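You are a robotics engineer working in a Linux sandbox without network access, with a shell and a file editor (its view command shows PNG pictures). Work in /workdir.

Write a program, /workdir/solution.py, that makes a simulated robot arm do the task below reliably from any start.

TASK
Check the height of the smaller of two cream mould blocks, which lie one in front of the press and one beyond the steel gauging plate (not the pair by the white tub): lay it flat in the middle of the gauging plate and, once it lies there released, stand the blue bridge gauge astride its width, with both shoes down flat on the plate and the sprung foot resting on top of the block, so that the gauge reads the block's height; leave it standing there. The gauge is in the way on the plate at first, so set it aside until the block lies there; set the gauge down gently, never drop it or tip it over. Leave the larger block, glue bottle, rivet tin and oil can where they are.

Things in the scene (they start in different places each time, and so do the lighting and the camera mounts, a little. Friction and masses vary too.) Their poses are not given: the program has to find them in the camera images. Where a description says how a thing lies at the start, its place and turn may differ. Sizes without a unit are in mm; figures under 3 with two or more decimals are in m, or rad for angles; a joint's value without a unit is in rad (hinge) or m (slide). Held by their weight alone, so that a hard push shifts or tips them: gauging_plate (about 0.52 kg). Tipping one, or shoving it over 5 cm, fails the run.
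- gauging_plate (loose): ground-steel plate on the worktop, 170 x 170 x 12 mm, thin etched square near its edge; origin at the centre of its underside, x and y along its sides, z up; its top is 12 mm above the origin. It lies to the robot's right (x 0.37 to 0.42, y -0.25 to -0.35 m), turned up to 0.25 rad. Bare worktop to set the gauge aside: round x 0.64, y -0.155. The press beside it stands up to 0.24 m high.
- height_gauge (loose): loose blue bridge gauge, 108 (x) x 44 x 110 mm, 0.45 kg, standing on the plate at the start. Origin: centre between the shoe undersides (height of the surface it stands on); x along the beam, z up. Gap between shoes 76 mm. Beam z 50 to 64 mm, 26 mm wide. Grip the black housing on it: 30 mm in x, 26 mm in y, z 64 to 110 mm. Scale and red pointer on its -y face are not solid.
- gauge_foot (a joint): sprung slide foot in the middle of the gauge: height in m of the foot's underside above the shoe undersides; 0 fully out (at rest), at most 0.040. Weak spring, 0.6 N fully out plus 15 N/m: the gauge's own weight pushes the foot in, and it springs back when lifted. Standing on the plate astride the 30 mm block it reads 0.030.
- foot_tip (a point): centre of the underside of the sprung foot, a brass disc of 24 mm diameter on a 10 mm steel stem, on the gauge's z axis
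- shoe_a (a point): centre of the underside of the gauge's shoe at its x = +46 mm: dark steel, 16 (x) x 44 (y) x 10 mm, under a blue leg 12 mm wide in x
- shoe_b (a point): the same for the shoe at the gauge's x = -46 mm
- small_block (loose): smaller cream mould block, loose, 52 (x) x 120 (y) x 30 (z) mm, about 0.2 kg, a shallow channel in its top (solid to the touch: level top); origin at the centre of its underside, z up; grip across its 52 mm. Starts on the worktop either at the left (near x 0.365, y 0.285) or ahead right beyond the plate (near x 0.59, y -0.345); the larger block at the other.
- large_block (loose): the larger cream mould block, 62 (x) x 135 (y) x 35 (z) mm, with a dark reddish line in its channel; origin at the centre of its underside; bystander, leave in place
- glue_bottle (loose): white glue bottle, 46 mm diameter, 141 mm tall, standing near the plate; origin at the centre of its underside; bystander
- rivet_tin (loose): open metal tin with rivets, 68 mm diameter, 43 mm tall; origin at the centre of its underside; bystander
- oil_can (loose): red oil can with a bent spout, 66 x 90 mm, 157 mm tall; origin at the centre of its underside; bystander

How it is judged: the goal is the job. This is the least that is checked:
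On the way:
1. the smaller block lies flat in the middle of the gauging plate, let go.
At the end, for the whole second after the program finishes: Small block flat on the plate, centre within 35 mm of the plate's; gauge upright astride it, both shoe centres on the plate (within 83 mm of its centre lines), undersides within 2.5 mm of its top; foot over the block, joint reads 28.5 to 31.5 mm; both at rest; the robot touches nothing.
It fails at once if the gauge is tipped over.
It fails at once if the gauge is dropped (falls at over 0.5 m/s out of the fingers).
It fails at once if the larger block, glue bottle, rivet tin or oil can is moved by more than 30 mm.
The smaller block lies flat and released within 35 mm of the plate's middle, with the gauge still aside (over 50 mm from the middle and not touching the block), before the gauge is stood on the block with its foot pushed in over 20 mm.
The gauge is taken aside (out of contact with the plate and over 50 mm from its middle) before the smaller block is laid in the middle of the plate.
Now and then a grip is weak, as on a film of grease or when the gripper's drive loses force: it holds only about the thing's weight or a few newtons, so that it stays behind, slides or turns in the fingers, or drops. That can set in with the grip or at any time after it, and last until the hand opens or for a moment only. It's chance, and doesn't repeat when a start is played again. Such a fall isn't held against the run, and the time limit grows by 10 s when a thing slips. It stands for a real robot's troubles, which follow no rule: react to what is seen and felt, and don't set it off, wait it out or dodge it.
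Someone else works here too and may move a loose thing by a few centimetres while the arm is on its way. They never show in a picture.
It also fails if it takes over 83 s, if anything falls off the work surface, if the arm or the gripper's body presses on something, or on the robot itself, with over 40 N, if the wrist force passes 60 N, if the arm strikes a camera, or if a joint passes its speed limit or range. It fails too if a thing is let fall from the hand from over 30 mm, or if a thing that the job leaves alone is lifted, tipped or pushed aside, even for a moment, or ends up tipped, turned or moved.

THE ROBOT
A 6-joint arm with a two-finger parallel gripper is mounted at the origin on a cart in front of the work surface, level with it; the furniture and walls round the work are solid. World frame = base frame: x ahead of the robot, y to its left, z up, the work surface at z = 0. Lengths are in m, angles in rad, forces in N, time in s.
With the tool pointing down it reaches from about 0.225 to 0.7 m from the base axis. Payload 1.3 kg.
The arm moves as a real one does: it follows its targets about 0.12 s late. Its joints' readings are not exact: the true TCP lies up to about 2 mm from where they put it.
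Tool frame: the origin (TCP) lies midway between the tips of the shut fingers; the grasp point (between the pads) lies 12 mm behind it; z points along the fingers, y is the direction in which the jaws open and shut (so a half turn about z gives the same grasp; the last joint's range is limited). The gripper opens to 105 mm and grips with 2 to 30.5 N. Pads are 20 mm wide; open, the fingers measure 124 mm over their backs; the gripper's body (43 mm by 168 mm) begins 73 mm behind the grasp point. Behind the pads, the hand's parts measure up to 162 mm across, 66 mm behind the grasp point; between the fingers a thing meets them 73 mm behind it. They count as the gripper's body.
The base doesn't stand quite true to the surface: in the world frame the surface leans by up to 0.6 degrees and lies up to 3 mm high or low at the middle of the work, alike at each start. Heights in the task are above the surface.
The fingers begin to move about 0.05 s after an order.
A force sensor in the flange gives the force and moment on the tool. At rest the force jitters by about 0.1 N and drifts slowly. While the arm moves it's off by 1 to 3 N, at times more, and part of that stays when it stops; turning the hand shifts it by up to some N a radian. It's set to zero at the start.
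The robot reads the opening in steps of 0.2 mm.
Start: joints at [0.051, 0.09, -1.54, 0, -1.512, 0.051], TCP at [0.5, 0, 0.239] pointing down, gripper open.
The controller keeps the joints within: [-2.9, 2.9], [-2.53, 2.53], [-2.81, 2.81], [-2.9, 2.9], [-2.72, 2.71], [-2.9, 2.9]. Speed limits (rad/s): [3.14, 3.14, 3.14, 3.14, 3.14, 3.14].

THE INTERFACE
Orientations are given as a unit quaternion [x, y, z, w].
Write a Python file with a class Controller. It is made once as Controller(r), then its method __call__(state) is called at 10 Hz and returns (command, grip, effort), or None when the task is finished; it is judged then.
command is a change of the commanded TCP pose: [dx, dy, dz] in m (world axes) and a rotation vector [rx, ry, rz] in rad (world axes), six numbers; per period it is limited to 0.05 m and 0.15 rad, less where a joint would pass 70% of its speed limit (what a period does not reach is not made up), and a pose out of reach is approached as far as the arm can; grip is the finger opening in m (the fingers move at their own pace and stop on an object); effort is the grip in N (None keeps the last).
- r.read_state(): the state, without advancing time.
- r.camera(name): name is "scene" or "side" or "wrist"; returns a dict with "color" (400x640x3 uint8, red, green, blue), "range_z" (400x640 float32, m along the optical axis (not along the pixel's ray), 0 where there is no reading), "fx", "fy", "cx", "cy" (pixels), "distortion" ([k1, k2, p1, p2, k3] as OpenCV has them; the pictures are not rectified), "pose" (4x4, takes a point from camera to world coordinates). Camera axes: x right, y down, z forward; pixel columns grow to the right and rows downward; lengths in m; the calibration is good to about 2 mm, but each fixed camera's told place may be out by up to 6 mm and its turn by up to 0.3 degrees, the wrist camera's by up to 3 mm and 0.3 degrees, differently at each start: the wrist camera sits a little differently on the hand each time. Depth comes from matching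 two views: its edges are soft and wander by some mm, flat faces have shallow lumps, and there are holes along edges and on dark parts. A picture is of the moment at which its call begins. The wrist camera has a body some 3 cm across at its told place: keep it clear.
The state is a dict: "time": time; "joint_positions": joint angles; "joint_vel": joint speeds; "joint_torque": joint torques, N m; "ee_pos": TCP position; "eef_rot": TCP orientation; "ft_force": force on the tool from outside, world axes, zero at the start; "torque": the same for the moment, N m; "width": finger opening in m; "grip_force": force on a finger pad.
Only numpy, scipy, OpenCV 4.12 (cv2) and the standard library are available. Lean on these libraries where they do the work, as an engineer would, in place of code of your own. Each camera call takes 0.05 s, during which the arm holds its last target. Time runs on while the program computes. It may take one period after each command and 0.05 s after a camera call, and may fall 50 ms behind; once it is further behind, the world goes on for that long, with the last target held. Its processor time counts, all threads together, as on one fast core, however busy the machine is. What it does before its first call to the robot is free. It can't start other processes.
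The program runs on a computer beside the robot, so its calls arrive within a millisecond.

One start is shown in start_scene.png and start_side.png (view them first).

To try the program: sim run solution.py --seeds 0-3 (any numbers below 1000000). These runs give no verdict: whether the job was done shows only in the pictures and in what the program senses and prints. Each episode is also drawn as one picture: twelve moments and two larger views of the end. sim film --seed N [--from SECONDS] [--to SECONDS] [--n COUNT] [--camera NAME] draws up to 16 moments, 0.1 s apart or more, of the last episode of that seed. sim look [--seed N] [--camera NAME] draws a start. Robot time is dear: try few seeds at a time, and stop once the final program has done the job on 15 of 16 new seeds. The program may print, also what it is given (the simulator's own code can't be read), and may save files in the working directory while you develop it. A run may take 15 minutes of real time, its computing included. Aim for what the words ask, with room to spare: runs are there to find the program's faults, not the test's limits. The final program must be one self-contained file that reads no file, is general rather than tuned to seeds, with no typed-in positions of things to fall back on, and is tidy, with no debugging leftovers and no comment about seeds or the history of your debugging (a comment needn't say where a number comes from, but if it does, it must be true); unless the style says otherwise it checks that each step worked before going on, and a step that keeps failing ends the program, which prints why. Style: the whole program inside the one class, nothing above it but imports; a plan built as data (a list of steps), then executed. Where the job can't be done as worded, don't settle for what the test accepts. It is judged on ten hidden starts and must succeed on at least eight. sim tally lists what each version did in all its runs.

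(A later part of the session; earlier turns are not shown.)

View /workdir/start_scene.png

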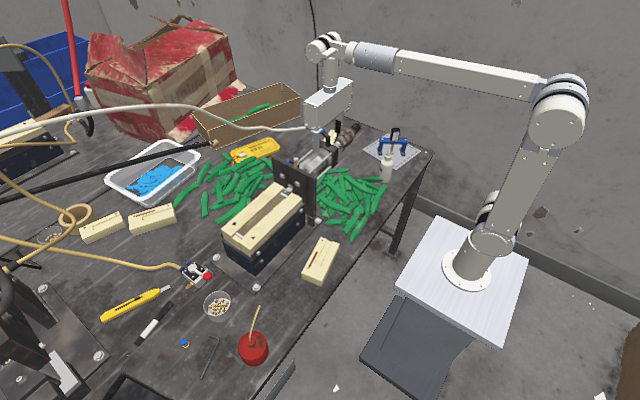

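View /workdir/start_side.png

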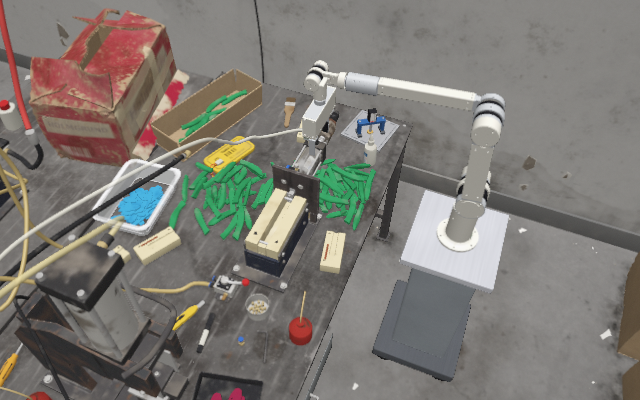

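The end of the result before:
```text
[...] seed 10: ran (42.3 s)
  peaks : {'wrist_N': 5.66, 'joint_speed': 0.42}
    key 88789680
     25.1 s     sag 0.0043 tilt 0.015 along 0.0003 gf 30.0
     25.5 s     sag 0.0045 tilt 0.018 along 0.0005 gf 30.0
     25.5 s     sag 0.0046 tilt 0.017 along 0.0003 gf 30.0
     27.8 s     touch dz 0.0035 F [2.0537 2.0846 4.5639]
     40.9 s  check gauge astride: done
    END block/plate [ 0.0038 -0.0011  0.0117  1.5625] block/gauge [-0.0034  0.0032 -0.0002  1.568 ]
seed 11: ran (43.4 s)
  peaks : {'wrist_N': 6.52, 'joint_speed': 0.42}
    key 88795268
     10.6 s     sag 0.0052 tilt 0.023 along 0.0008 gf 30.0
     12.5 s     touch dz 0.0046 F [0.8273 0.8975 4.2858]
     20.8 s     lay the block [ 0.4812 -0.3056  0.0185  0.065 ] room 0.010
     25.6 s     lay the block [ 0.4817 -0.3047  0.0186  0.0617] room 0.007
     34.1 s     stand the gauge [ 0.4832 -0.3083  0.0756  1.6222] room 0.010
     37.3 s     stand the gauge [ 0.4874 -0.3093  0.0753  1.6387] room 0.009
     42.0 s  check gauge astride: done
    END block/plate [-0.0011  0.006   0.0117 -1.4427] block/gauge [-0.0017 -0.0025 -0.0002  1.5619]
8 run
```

```bash
cd /workdir; ls -t pics | head -9; cat > ends.py <<'E'
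import sys,glob,os,cv2,numpy as np
T=[]
for s in range(int(sys.argv[1]),int(sys.argv[2])+1):
    f=max(glob.glob(f'pics/film_*_{s}.png'),key=os.path.getmtime);I=cv2.resize(cv2.imread(f)[675:,:600],(400,300));cv2.putText(I,str(s),(300,290),0,.8,(0,255,255),2);T.append(I)
while len(T)%4:T.append(T[0]*0)
cv2.imwrite('d/ends.png',np.vstack([np.hstack(T[i:i+4]) for i in range(0,len(T),4)]))
E
python3 ends.py 4 11; cat solution.py
```

View /workdir/d/ends.png

```text
film_34_11.png
film_34_10.png
film_34_9.png
film_34_8.png
film_34_7.png
film_34_6.png
film_34_5.png
film_34_4.png
film_26_5.png
from collections import Counter, deque, namedtuple
from itertools import combinations, product

import cv2
import numpy as np
from scipy.spatial import ConvexHull
from scipy.spatial.transform import Rotation


class Controller:
    """Gauges the height of the smaller mould block on the gauging plate.

    The hand always points down, so a pose is (x, y, z, yaw); a thing's pose is that of the
    centre of its underside, with yaw along its long side. Things are found with the wrist
    camera, which also keeps a height map that grasps, placements and paths are planned on.
    Every action is a generator that yields one robot command per period.
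    """

    class Failed(Exception):
        """A step did not work; `resume` overrides the step that the plan goes back to."""

        def __init__(self, why, resume=None):
            super().__init__(why)
            self.resume = resume

    Step = namedtuple("Step", "name action args resume")
    # A thing in the hand: its centre lies `along` the hand's x, its underside `below` the TCP.
    Hold = namedtuple("Hold", "name along below")
    # A thing is recognised by a level rectangle, its `face`, `face_z` above its underside and
    # within an HSV range. It may be gripped with the fingertips at any height in `grips`, up to
    # `slide` along from its middle, and any of `drags` to one side, so that shutting pulls it over.
    Thing = namedtuple("Thing", "size face face_z colour weight grips slide drags",
                       defaults=(None, (), 0.0, (0.0,)))
    THINGS = {
        "plate": Thing(size=(0.170, 0.170, 0.012), face=(0.170, 0.170), face_z=0.012,
                       colour=((0, 0, 60), (180, 90, 255))),
        "block": Thing(size=(0.120, 0.052, 0.030), face=(0.120, 0.052), face_z=0.030,
                       colour=((0, 0, 130), (180, 130, 255)), weight=2.0, grips=(0.007, 0.018),
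                       slide=0.040, drags=(-0.016, -0.008, 0.0, 0.008, 0.016)),
        "gauge": Thing(size=(0.108, 0.044, 0.110), face=(0.104, 0.026), face_z=0.064,
                       colour=((98, 110, 40), (122, 255, 255)), weight=4.4, grips=(0.064,)),
    }

    PERIOD = 0.1
    TRIES = 4
    OPENING, WIDEST, EFFORT = 0.076, 0.105, 30.0
    SPEED, CARRY_SPEED, NEAR_SPEED, TOUCH_SPEED = 0.28, 0.22, 0.06, 0.010
    TURN_SPEED, ELBOW_SPEED = 1.2, 1.5
    BUMP_FORCE = 12.0
    # Upper arm, forearm, and the TCP height at which the wrist is level with the shoulder.
    UPPER_ARM, FOREARM, SHOULDER_Z = 0.328, 0.470, -0.057
    MAX_STRETCH, MAX_TWIST = 0.778, 2.7
    # Boxes in the hand's frame: x from, x to, y from, y to, underside above the TCP less a margin.
    SHUT_FINGERS = np.array([(-0.011, 0.011, -0.010, 0.010, -0.002),
                             (-0.016, 0.016, -0.028, 0.028, 0.040)])
    BODY = (-0.022, 0.022, -0.084, 0.084, 0.068)
    WRIST = (-0.035, 0.045, -0.035, 0.035, 0.140)
    CAMERA = (0.045, 0.085, -0.010, 0.030, 0.117)
    PATH_MARGIN, PATH_HEADROOM = 0.021, 0.027
    AMPLE_ROOM, LEAST_ROOM = 0.025, 0.004

    CELL, MAP_CORNER, MAP_SHAPE = 0.003, np.array([0.12, -0.63]), (250, 440)
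    # Hand poses that give a view beyond the plate, of the plate, and in front of the press.
    FAR_VIEW = (0.58, -0.26, 0.28, 0.0)
    PLATE_VIEWS = ((0.38, -0.32, 0.26, 0.0), (0.44, -0.38, 0.24, 0.0), (0.32, -0.28, 0.24, 0.0))
    LEFT_VIEW = (0.35, 0.31, 0.22, 0.0)
    OVER_PRESS = 0.28
    BARE_WORKTOP = np.array([0.64, -0.155])

    def __init__(self, r):
        cv2.setNumThreads(1)
        self.robot = r
        self.state = r.read_state()
        self.target = self.hand_pose()
        self.grip = self.OPENING
        self.heights = np.zeros(self.MAP_SHAPE, np.float32)
        self.shot = self.rays = self.cloud = self.hsv = self.worktop = None
        self.poses = {}
        self.held = None

        step = self.Step
        self.plan = [
            step("survey", self.survey, (), "survey"),
            step("lift gauge off plate", self.pick, ("gauge",), "lift gauge off plate"),
            step("set gauge aside", self.set_aside, (), "lift gauge off plate"),
            step("check gauge aside", self.check_aside, (), "lift gauge off plate"),
            step("pick block", self.pick, ("block",), "pick block"),
            step("lay block on plate", self.lay_block, (), "pick block"),
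            step("check block", self.check_block, (), "pick block"),
            step("fetch gauge", self.pick, ("gauge",), "fetch gauge"),
            step("stand gauge astride", self.stand_astride, (), "fetch gauge"),
            step("check gauge astride", self.check_astride, (), "fetch gauge"),
        ]
        self.commands = self.execute()

    def __call__(self, state):
        self.state = state
        return next(self.commands, None)

    def execute(self):
        """Run the plan, going back after a failed step and giving up on one that keeps failing."""
        names = [step.name for step in self.plan]
        failures = Counter()
        index = 0
        while index < len(self.plan):
            step = self.plan[index]
            try:
                yield from step.action(*step.args)
                self.say(f"{step.name}: done")
                index += 1
            except self.Failed as failure:
                self.say(f"{step.name}: {failure}")
                failures[step.name] += 1
                if failures[step.name] == self.TRIES:
                    self.say(f"giving up: '{step.name}' failed {self.TRIES} times")
                    return
                if failure.resume or not self.held:
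                    index = names.index(failure.resume or step.resume)

    def say(self, text):
        print(f"{self.state['time']:5.1f} s  {text}")

    # ---------------------------------------------------------------- steps

    def survey(self):
        """Map the press and the right of the worktop, and find the plate and the gauge."""
        self.look()
        x, y, z, yaw = self.target
        yield from self.move([(x, y, max(z, self.OVER_PRESS), yaw), self.FAR_VIEW], self.SPEED)
        self.look()
        self.fit_worktop()
        self.detect("block")
        for view in self.PLATE_VIEWS:
            yield from self.travel(view)
            self.look()
            for name in self.THINGS:
                self.detect(name)
            if {"plate", "gauge"} <= self.poses.keys():
                return
        raise self.Failed("cannot see both the plate and the gauge")

    def pick(self, name):
        """Grip a thing where a last close look shows it, and check that it comes along."""
        thing = self.THINGS[name]
        grasp = yield from self.approach(name)
        yield from self.move([self.at_height(grasp, self.target[2]), grasp], self.NEAR_SPEED)
        yield from self.set_fingers(0.0)
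        if abs(self.state["width"] - thing.face[1]) > 0.004:
            width = self.state["width"]
            yield from self.let_go(name)
            raise self.Failed(f"the fingers shut to {width * 1000:.0f} mm, not on the {name}")
        along, _, above, _ = self.relative(grasp, self.poses[name])
        self.held = self.Hold(name, along, -above)
        self.heights = self.map_without(name)
        yield from self.move([self.raised(grasp, 0.015)], self.NEAR_SPEED)
        sag, tilt = self.measure_hold()
        if sag > 0.006 or self.state["grip_force"] < 0.7 * self.EFFORT:
            yield from self.touch_down(grasp, tilt)
            yield from self.let_go(name)
            raise self.Failed(f"the grip gave way as the {name} was lifted")

    def set_aside(self):
        place = self.plan_aside()
        yield from self.travel(self.raised(place, 0.025))
        yield from self.put_down(place)

    def check_aside(self):
        gauge = yield from self.find("gauge")
        if np.abs(self.relative(self.poses["plate"], gauge)[:2]).max() < 0.145:
            raise self.Failed("the gauge is not clear of the plate")

    def lay_block(self):
        place = self.plan_laying()
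        for _ in range(self.TRIES):
            yield from self.travel(self.raised(place, 0.040))
            self.measure_hold()
            self.detect("plate")
            place = self.plan_laying()
            if self.lined_up(place):
                yield from self.put_down(place)
                return
        raise self.Failed("cannot line the block up with the plate")

    def check_block(self):
        block = yield from self.find("block")
        plate = yield from self.find("plate")
        off = self.apart(block, plate)
        if off > 0.020:
            raise self.Failed(f"the block lies {off * 1000:.0f} mm from the plate's middle")

    def stand_astride(self):
        place = self.plan_astride()
        for _ in range(self.TRIES):
            yield from self.travel(self.raised(place, 0.055))
            self.measure_hold()
            self.detect("plate")
            block = self.detect("block")
            if block is None or self.apart(block, self.poses["plate"]) > 0.030:
                raise self.Failed("the block is no longer in the plate's middle", "set gauge aside")
            place = self.plan_astride()
            if self.lined_up(place):
                yield from self.put_down(place)
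                return
        raise self.Failed("cannot line the gauge up with the block")

    def check_astride(self):
        yield from self.move([self.raised(self.target, 0.04)], self.SPEED)
        gauge = yield from self.find("gauge")
        block = yield from self.find("block")
        self.detect("plate")
        if self.apart(block, self.poses["plate"]) > 0.032:
            raise self.Failed("the block is off the plate's middle", "lift gauge off plate")
        across, along, _, turn = self.relative(gauge, block)
        if abs(across) > 0.012 or abs(along) > 0.040 or abs(np.cos(turn)) > 0.3:
            raise self.Failed("the gauge does not stand astride the block")
        if abs(gauge[2] - self.plate_top()) > 0.005:
            raise self.Failed("the gauge's shoes are not down on the plate")

    # ------------------------------------------------------------- handling

    def find(self, name):
        """Look for a thing from here, then round where it last was, then over the worktop."""
        views = [self.LEFT_VIEW, self.PLATE_VIEWS[0], self.FAR_VIEW]
        if name in self.poses:
            last = self.poses[name]
            views.sort(key=lambda view: self.apart(view, last))
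            views.insert(0, (*last[:2] * 0.9, 0.22, np.arctan2(last[1], last[0])))
        self.look()
        while self.detect(name) is None:
            if not views:
                raise self.Failed(f"cannot see the {name} the right way up anywhere")
            yield from self.travel(views.pop(0))
            self.look()
        return self.poses[name]

    def approach(self, name):
        """Hover just above a thing, following it if it was moved; returns the grasp pose."""
        if name not in self.poses:
            yield from self.find(name)
        grasp, self.grip = self.plan_grasp(name)
        for _ in range(self.TRIES):
            yield from self.travel(self.hovering(grasp, name))
            yield from self.find(name)
            grasp, self.grip = self.plan_grasp(name)
            if self.lined_up(grasp):
                return grasp
        raise self.Failed(f"cannot line the hand up with the {name}")

    def put_down(self, place):
        sag, tilt = self.measure_hold()
        name, along, below = self.held
        above = min(place[2] + sag + 0.006, self.target[2])
        yield from self.move([self.at_height(place, self.target[2]), self.at_height(place, above)],
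                             self.NEAR_SPEED)
        yield from self.touch_down(place, tilt)
        self.poses[name] = self.raised(self.shifted(place, along), -below)
        yield from self.let_go(name)

    def touch_down(self, place, tilt):
        """Creep down until the surface bears the held thing, pressing it level if it is tilted."""
        load = self.THINGS[self.held.name].weight + (8.0 if tilt > 0.05 else 1.5)
        hanging = self.state["ft_force"][2]
        while self.state["ft_force"][2] - hanging < load and self.target[2] > place[2] - 0.009:
            yield self.command(self.raised(self.target, -self.TOUCH_SPEED * self.PERIOD))
        yield self.command(self.at_height(self.target, self.state["ee_pos"][2] - 0.002))

    def let_go(self, name):
        self.held = None
        yield from self.set_fingers(self.OPENING)
        yield from self.move([self.hovering(self.target, name)], 2 * self.NEAR_SPEED)

    def set_fingers(self, opening):
        """Order an opening and wait until the fingers have stopped."""
        self.grip = opening
        yield self.command(self.target)
        for _ in range(30):
            width = self.state["width"]
            yield self.command(self.target)
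            if abs(self.state["width"] - width) < 0.0005:
                return

    def hovering(self, pose, name):
        """The pose raised clear of a thing, and far enough for the camera to see all of it."""
        top = self.poses[name][2] + self.THINGS[name].size[2]
        return self.at_height(pose, top + 0.026 + self.apart(pose, self.poses[name]))

    def plate_top(self):
        return self.poses["plate"][2] + self.THINGS["plate"].size[2]

    def lined_up(self, poses):
        turn = np.abs(poses[..., 3] - self.target[3])
        return (self.apart(poses, self.target) < 0.008) & (turn < 0.1)

    # --------------------------------------------------------------- motion

    def hand_pose(self):
        """The measured pose, its yaw unwrapped about the direction that the arm points in."""
        x_axis = Rotation.from_quat(self.state["eef_rot"]).apply([1, 0, 0])
        heading = self.state["joint_positions"][0]
        twist = (np.arctan2(x_axis[1], x_axis[0]) - heading + np.pi) % (2 * np.pi) - np.pi
        return np.r_[self.state["ee_pos"], heading + twist]

    def command(self, pose):
        change = pose - self.target
        self.target = pose
        return np.r_[change[:3], 0.0, 0.0, change[3]], self.grip, self.EFFORT

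    def settle(self):
        """Wait for the arm to rest at its target; if it stays short, go on from where it is."""
        for _ in range(10):
            yield self.command(self.target)
            error = np.abs(self.hand_pose() - self.target)
            arrived = error[:3].max() < 0.003 and error[3] < 0.02
            if arrived and np.abs(self.state["joint_vel"]).max() < 0.03:
                return
        self.target = self.hand_pose()

    def trajectory(self, waypoints, speed):
        """One pose per period along straight lines with rounded corners."""
        corners = np.vstack([self.target, *waypoints])
        path = np.vstack([np.linspace(a, b, 8) for a, b in zip(corners, corners[1:])])
        elbow = np.arccos(np.clip(
< truncated lines 332-392 >
...hare, path[:, 2]], [(0, -1), (1, -1)]])
            crests = np.sort(ConvexHull(profile).vertices)[:-2]
            path[:, 2] = np.interp(share, share[crests], path[crests, 2])
            if self.reachable(path, slack=1.01).all():
                whole = np.vstack([self.target, path, goal])[:, :3]
                length = np.linalg.norm(np.diff(whole, axis=0), axis=1).sum()
                options.append((length + (2 * path[:, 2].max() if self.held else 0), path))
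        if not options:
            raise self.Failed("no clear path within reach")
        return [*min(options, key=lambda option: option[0])[1], goal]

    def plan_grasp(self, name):
        """Pose and opening for a grasp across a thing's width, as central as there is room for."""
        thing, pose = self.THINGS[name], self.poses[name]
        others = self.map_without(name)
        grasps, rooms, openings = [], [], []
        for z, across in product(thing.grips, thing.drags):
            opening = min(self.OPENING + 2 * abs(across), self.WIDEST)
            row = np.array([self.shifted(pose, along, across) + [0, 0, z, turn]
                            for along in np.arange(-thing.slide, thing.slide + 0.001, 0.005)
                            for turn in np.pi * np.arange(-2, 3)])
            grasps.extend(row)
            rooms.extend(self.room(row, self.boxes(None, opening), pose[2], others))
            openings.extend([opening] * len(row))
        grasps, rooms, openings = map(np.array, (grasps, rooms, openings))
        cost = 0.4 * self.apart(grasps, pose) + grasps[:, 2] + 0.1 * openings
        best = self.choose(grasps, rooms, cost, f"grip the {name}")
        return grasps[best], openings[best]

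    def plan_aside(self):
        """A free spot on the bare worktop that leaves the plate and the block to be got at."""
        z = self.worktop @ [*self.BARE_WORKTOP, 1]
        spread = np.linspace(-0.075, 0.075, 11)
        places = np.array(list(product(self.BARE_WORKTOP[0] + spread, self.BARE_WORKTOP[1] + spread,
                                       [z + self.held.below], np.arange(-3, 3, 0.25))))
        cost = 0.1 * self.apart(places, self.BARE_WORKTOP)
        if "block" in self.poses:
            cost += 0.3 * np.maximum(0.15 - self.apart(places, self.poses["block"]), 0)
        room = self.room(places, self.boxes(self.held), z, self.heights)
        return places[self.choose(places, room, cost, "set the gauge aside")]

    def plan_laying(self):
        """Turn the block on the plate so that there is room for it now and for the gauge later."""
        plate, top = self.poses["plate"], self.plate_top()
        nudges = (-0.008, 0.0, 0.008)
        blocks = self.at_height(plate, top) + np.array(
            list(product(nudges, nudges, [0], np.radians(np.arange(-360, 360, 7.5)))))
        places = self.raised(self.shifted(blocks, -self.held.along), self.held.below)
        now = self.room(places, self.boxes(self.held), top, self.heights)
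        later = np.zeros(len(blocks))
        gauge = self.Hold("gauge", 0.0, self.THINGS["gauge"].grips[0])
        for turn in np.pi * np.arange(-1.5, 2):
            astride = blocks + [0, 0, gauge.below, turn]
            room = self.room(astride, self.boxes(gauge), top, self.heights)
            later = np.maximum(later, room * self.reachable(astride))
        askew = np.abs(np.sin(2 * (blocks[:, 3] - plate[3])))
        cost = 0.7 * self.apart(blocks, plate) + 0.003 * askew
        return places[self.choose(places, np.minimum(now, later), cost, "lay the block")]

    def plan_astride(self):
        block, top = self.poses["block"], self.plate_top()
        middle = self.at_height(block, top + self.held.below)
        gauges = np.array([self.shifted(middle, along) + [0, 0, 0, turn]
                           for along in np.linspace(-0.02, 0.02, 9)
                           for turn in np.pi * np.arange(-2.5, 3)])
        places = self.shifted(gauges, -self.held.along)
        room = self.room(places, self.boxes(self.held), top, self.map_without("block"))
        return places[self.choose(places, room, 0.7 * self.apart(gauges, block), "stand the gauge")]

    def choose(self, poses, room, cost, purpose):
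        """Index of the reachable pose that best trades room against cost and further motion."""
        usable = self.reachable(poses) & (room >= self.LEAST_ROOM)
        if not usable.any():
            raise self.Failed(f"no room within reach to {purpose}")
        cramped = np.maximum(self.AMPLE_ROOM - room, 0) ** 2 / self.AMPLE_ROOM
        motion = 0.002 * np.abs(poses[:, 3] - self.target[3]) + 0.003 * ~self.lined_up(poses)
        return np.argmin(np.where(usable, cramped + cost + motion, np.inf))

    def room(self, poses, boxes, surface, heights):
        """Sideways distance from the boxes to anything in their way, for poses at one height."""
        room = np.full(len(poses), np.inf)
        for box in boxes:
            level = max(poses[0, 2] + box[4], surface + 0.008)
            free = cv2.distanceTransform((heights < level).astype(np.uint8), cv2.DIST_L2, 5)
            room = np.minimum(room, free[self.under(poses, box)].min(1) * self.CELL)
        return room

    def boxes(self, held, opening=OPENING):
        """The hand's boxes, and that of the thing it holds."""
        fingers = self.SHUT_FINGERS + [0, 0, -opening / 2, opening / 2, 0]
        boxes = [*fingers, self.BODY, self.WRIST, self.CAMERA]
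        if held:
            x, y, _ = np.divide(self.THINGS[held.name].size, 2)
            boxes.append((held.along - x, held.along + x, -y, y, -held.below))
        return boxes

    def under(self, poses, box):
        """Map indices of a grid of points under a box, one row of them per pose."""
        x, y = (np.linspace(low, high, int((high - low) / 0.011) + 2)
                for low, high in (box[:2], box[2:4]))
        points = (np.outer(np.exp(1j * poses[:, 3]), x[:, None] + 1j * y)
                  + (poses[:, 0] + 1j * poses[:, 1])[:, None])
        return self.cells(points.real, points.imag)

    def stretch(self, poses):
        return np.linalg.norm(poses[:, :3] - [0, 0, self.SHOULDER_Z], axis=1)

    def reachable(self, poses, slack=1.0):
        twist = poses[:, 3] - np.arctan2(poses[:, 1], poses[:, 0])
        return ((self.stretch(poses) < self.MAX_STRETCH * slack)
                & (np.abs(twist) < self.MAX_TWIST * slack)
                & (poses[:, 0] > 0.28 / slack) & (np.abs(poses[:, 1]) < 0.48 * slack))

    # ----------------------------------------------------------- perception

    def look(self):
        """Take a wrist picture as a cloud of world points; with an empty hand, map it too."""
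        shot = self.shot = self.robot.camera("wrist")
        depth = cv2.medianBlur(shot["range_z"], 3)
        if self.rays is None:
            pixels = np.indices(depth.shape, np.float32)[::-1].reshape(2, -1).T
            matrix = np.array([[shot["fx"], 0, shot["cx"]], [0, shot["fy"], shot["cy"]], [0, 0, 1]])
            rays = cv2.undistortPoints(pixels[:, None].copy(), matrix, np.array(shot["distortion"]))
            self.rays = cv2.convertPointsToHomogeneous(rays).reshape(*depth.shape, 3)
        millimetres = (np.minimum(depth, 2) * 1000).astype(np.int16)
        depth[cv2.filterSpeckles(millimetres, 0, 25, 3)[0] == 0] = np.nan
        self.cloud = cv2.transform(self.rays * depth[..., None], shot["pose"][:3])
        self.hsv = cv2.cvtColor(shot["color"], cv2.COLOR_RGB2HSV)
        if not self.held:
            self.update_map(depth)

    def cloud_in_hand_frame(self):
        hand = self.hand_pose()
        to_hand = Rotation.from_euler("z", -hand[3]).as_matrix()
        return cv2.transform(self.cloud, np.c_[to_hand, -to_hand @ hand[:3]])

    def update_map(self, depth):
        """Clear what the camera now sees through, then add what it sees, save for the hand."""
        nearest = cv2.erode(np.where(np.isnan(depth), np.inf, depth), np.ones((7, 7), np.uint8))
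        tall = np.argwhere(self.heights > 0.02)
        tops = np.c_[(tall + 0.5) * self.CELL + self.MAP_CORNER, self.heights[tuple(tall.T)]]
        pixels, distance, in_view = self.project(tops)
        gone = in_view & (nearest[pixels] > distance + 0.012) & (nearest[pixels] < 3)
        self.heights[tuple(tall[gone].T)] = 0

        own = cv2.inRange(self.cloud_in_hand_frame(), (-0.03, -0.095, -0.008), (0.04, 0.095, 0.2))
        own = cv2.dilate(own, np.ones((15, 15), np.uint8))
        x, y, z = self.cloud[(own == 0) & (depth < nearest + 0.02) & (self.cloud[..., 2] > 0.006)].T
        np.maximum.at(self.heights, self.cells(x, y), z)

    def map_without(self, name):
        thing, pose = self.THINGS[name], self.poses[name]
        centre = (pose[:2] - self.MAP_CORNER) / self.CELL
        size = (np.array(thing.size[:2]) + 0.032) / self.CELL
        outline = cv2.boxPoints((centre, size, np.degrees(pose[3])))[:, ::-1].astype(np.int32)
        inside = cv2.fillConvexPoly(np.zeros(self.MAP_SHAPE, np.uint8), outline, 1) > 0
        own = inside & (self.heights < pose[2] + thing.size[2] + 0.012)
        return np.where(own, np.float32(pose[2]), self.heights)

    def cells(self, x, y):
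        return tuple(np.clip(((value - corner) / self.CELL).astype(int), 0, count - 1)
                     for value, corner, count in zip((x, y), self.MAP_CORNER, self.MAP_SHAPE))

    def project(self, points):
        """Pixel indices and depths of world points in the last picture, and which are in view."""
        shot = self.shot
        x, y, z = np.einsum("ni,ij->jn", points - shot["pose"][:3, 3], shot["pose"][:3, :3])
        z = np.maximum(z, 1e-3)
        scale = (1 + shot["distortion"][0] * np.minimum((x * x + y * y) / (z * z), 3)) / z
        pixels = np.rint([y * scale * shot["fy"] + shot["cy"], x * scale * shot["fx"] + shot["cx"]])
        inside = np.clip(pixels, 0, np.array(shot["range_z"].shape)[:, None] - 1)
        return tuple(inside.astype(int)), z, (inside == pixels).all(0)

    def fit_worktop(self):
        """Fit the plane z = a x + b y + c to the worktop in the last picture."""
        points = self.cloud[::4, ::4].reshape(-1, 3)
        points = points[np.abs(points[:, 2]) < 0.02]
        if len(points) < 500:
            raise self.Failed("cannot see the worktop")
        terms = np.c_[points[:, :2], np.ones(len(points))]
        self.worktop = np.array([0, 0, np.median(points[:, 2])])
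        for band in (0.006, 0.004, 0.003):
            near = np.abs(terms @ self.worktop - points[:, 2]) < band
            self.worktop = np.linalg.lstsq(terms[near], points[near, 2], rcond=None)[0]

    def face_points(self, name):
        """Points with the colour and about the height of a thing's face."""
        thing = self.THINGS[name]
        a, b, c = self.worktop
        rise = cv2.transform(self.cloud, np.array([[-a, -b, 1, -c - thing.face_z]]))
        most_rise = 0.005 if name == "plate" else 0.020
        coloured = cv2.inRange(self.hsv, *thing.colour) > 0
        return self.cloud[coloured & (rise > -0.006) & (rise < most_rise)]

    def detect(self, name):
        """Find a thing as one to three level patches that together outline its face."""
        thing = self.THINGS[name]
        points = self.face_points(name)
        cells = self.cells(points[:, 0], points[:, 1])
        seen = np.zeros(self.MAP_SHAPE, np.uint8)
        seen[cells] = 1
        seen = cv2.morphologyEx(seen, cv2.MORPH_OPEN, np.ones((3, 3), np.uint8))
        _, labels, stats, _ = cv2.connectedComponentsWithStats(seen, connectivity=4)
        labels = labels[cells]
        patches = []
        for label in 1 + np.argsort(-stats[1:, cv2.CC_STAT_AREA])[:6]:
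            patch = points[labels == label]
            level = np.quantile(patch[:, 2], 0.6, method="nearest")
            top = patch[np.abs(patch[:, 2] - level) < 0.004]
            patches.append((cv2.convexHull(top[:, :2].copy()), level, len(top)))

        best, least_misfit = None, 0.007
        for group in (group for count in (1, 2, 3) for group in combinations(patches, count)):
            hulls, levels, counts = zip(*group)
            outline = cv2.convexHull(np.vstack(hulls))
            centre, sides, angle = box = cv2.minAreaRect(outline)
            misfit = np.abs(np.subtract(sorted(sides, reverse=True), thing.face)).max()
            if misfit >= least_misfit or np.ptp(levels) > 0.005:
                continue
            _, _, in_view = self.project(np.c_[cv2.boxPoints(box), np.full(4, levels[0])])
            if in_view.all() and cv2.contourArea(outline) > 0.85 * np.prod(sides):
                yaw = np.radians(angle if sides[0] > sides[1] else angle - 90)
                best = np.array([*centre, np.average(levels, weights=counts) - thing.face_z, yaw])
                least_misfit = misfit
        if best is not None:
            self.poses[name] = best
        return best

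    def measure_hold(self):
        """See how the held thing sits: note its shift, return its lowest corner's sag and its tilt."""
        thing = self.THINGS[self.held.name]
        self.look()
        x, y, z = cv2.split(self.cloud_in_hand_frame())
        inset = thing.face[1] / 2 - np.abs(y)
        on_face = ((cv2.inRange(self.hsv, *thing.colour) > 0) & (inset > 0.005) & (inset < 0.013)
                   & (np.abs(x) < 0.11) & (np.abs(z + self.held.below - thing.face_z) < 0.032))
        if on_face.sum() < 100:
            return 0.032, 0.0
        profile = np.c_[x[on_face], z[on_face]][np.argsort(x[on_face])]
        profile = max(np.split(profile, 1 + np.flatnonzero(np.diff(profile[:, 0]) > 0.003)), key=len)
        line = cv2.fitLine(profile * 1000, cv2.DIST_L1, 0, 0.01, 0.001).ravel()
        ahead, middle = line[:2] * np.copysign(1, line[0]), line[2:] / 1000
        up = np.array([-ahead[1], ahead[0]])
        end = np.quantile((profile - middle) @ ahead, 0.995)
        underside = middle + (end - thing.face[0] / 2) * ahead - thing.face_z * up
        self.held = self.held._replace(along=underside[0])
        lowest = underside[1] - abs(ahead[1]) * thing.size[0] / 2
        return max(-lowest - self.held.below, 0.0), abs(np.arcsin(ahead[1]))

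    # ------------------------------------------------------------- geometry

    @staticmethod
    def raised(poses, rise):
        return poses + np.array([0, 0, rise, 0])

    @staticmethod
    def at_height(pose, z):
        return np.array([pose[0], pose[1], z, pose[3]])

    @staticmethod
    def shifted(poses, along, across=0.0):
        """Poses moved along their own x and y axes."""
        step = complex(along, across) * np.exp(1j * poses[..., 3:])
        return poses + step.real * [1, 0, 0, 0] + step.imag * [0, 1, 0, 0]

    @staticmethod
    def apart(poses, other):
        return np.linalg.norm(np.asarray(poses)[..., :2] - other[:2], axis=-1)

    @staticmethod
    def relative(frame, pose):
        change = pose - frame
        return np.r_[Rotation.from_euler("z", -frame[3]).apply(change[:3]), change[3]]
```

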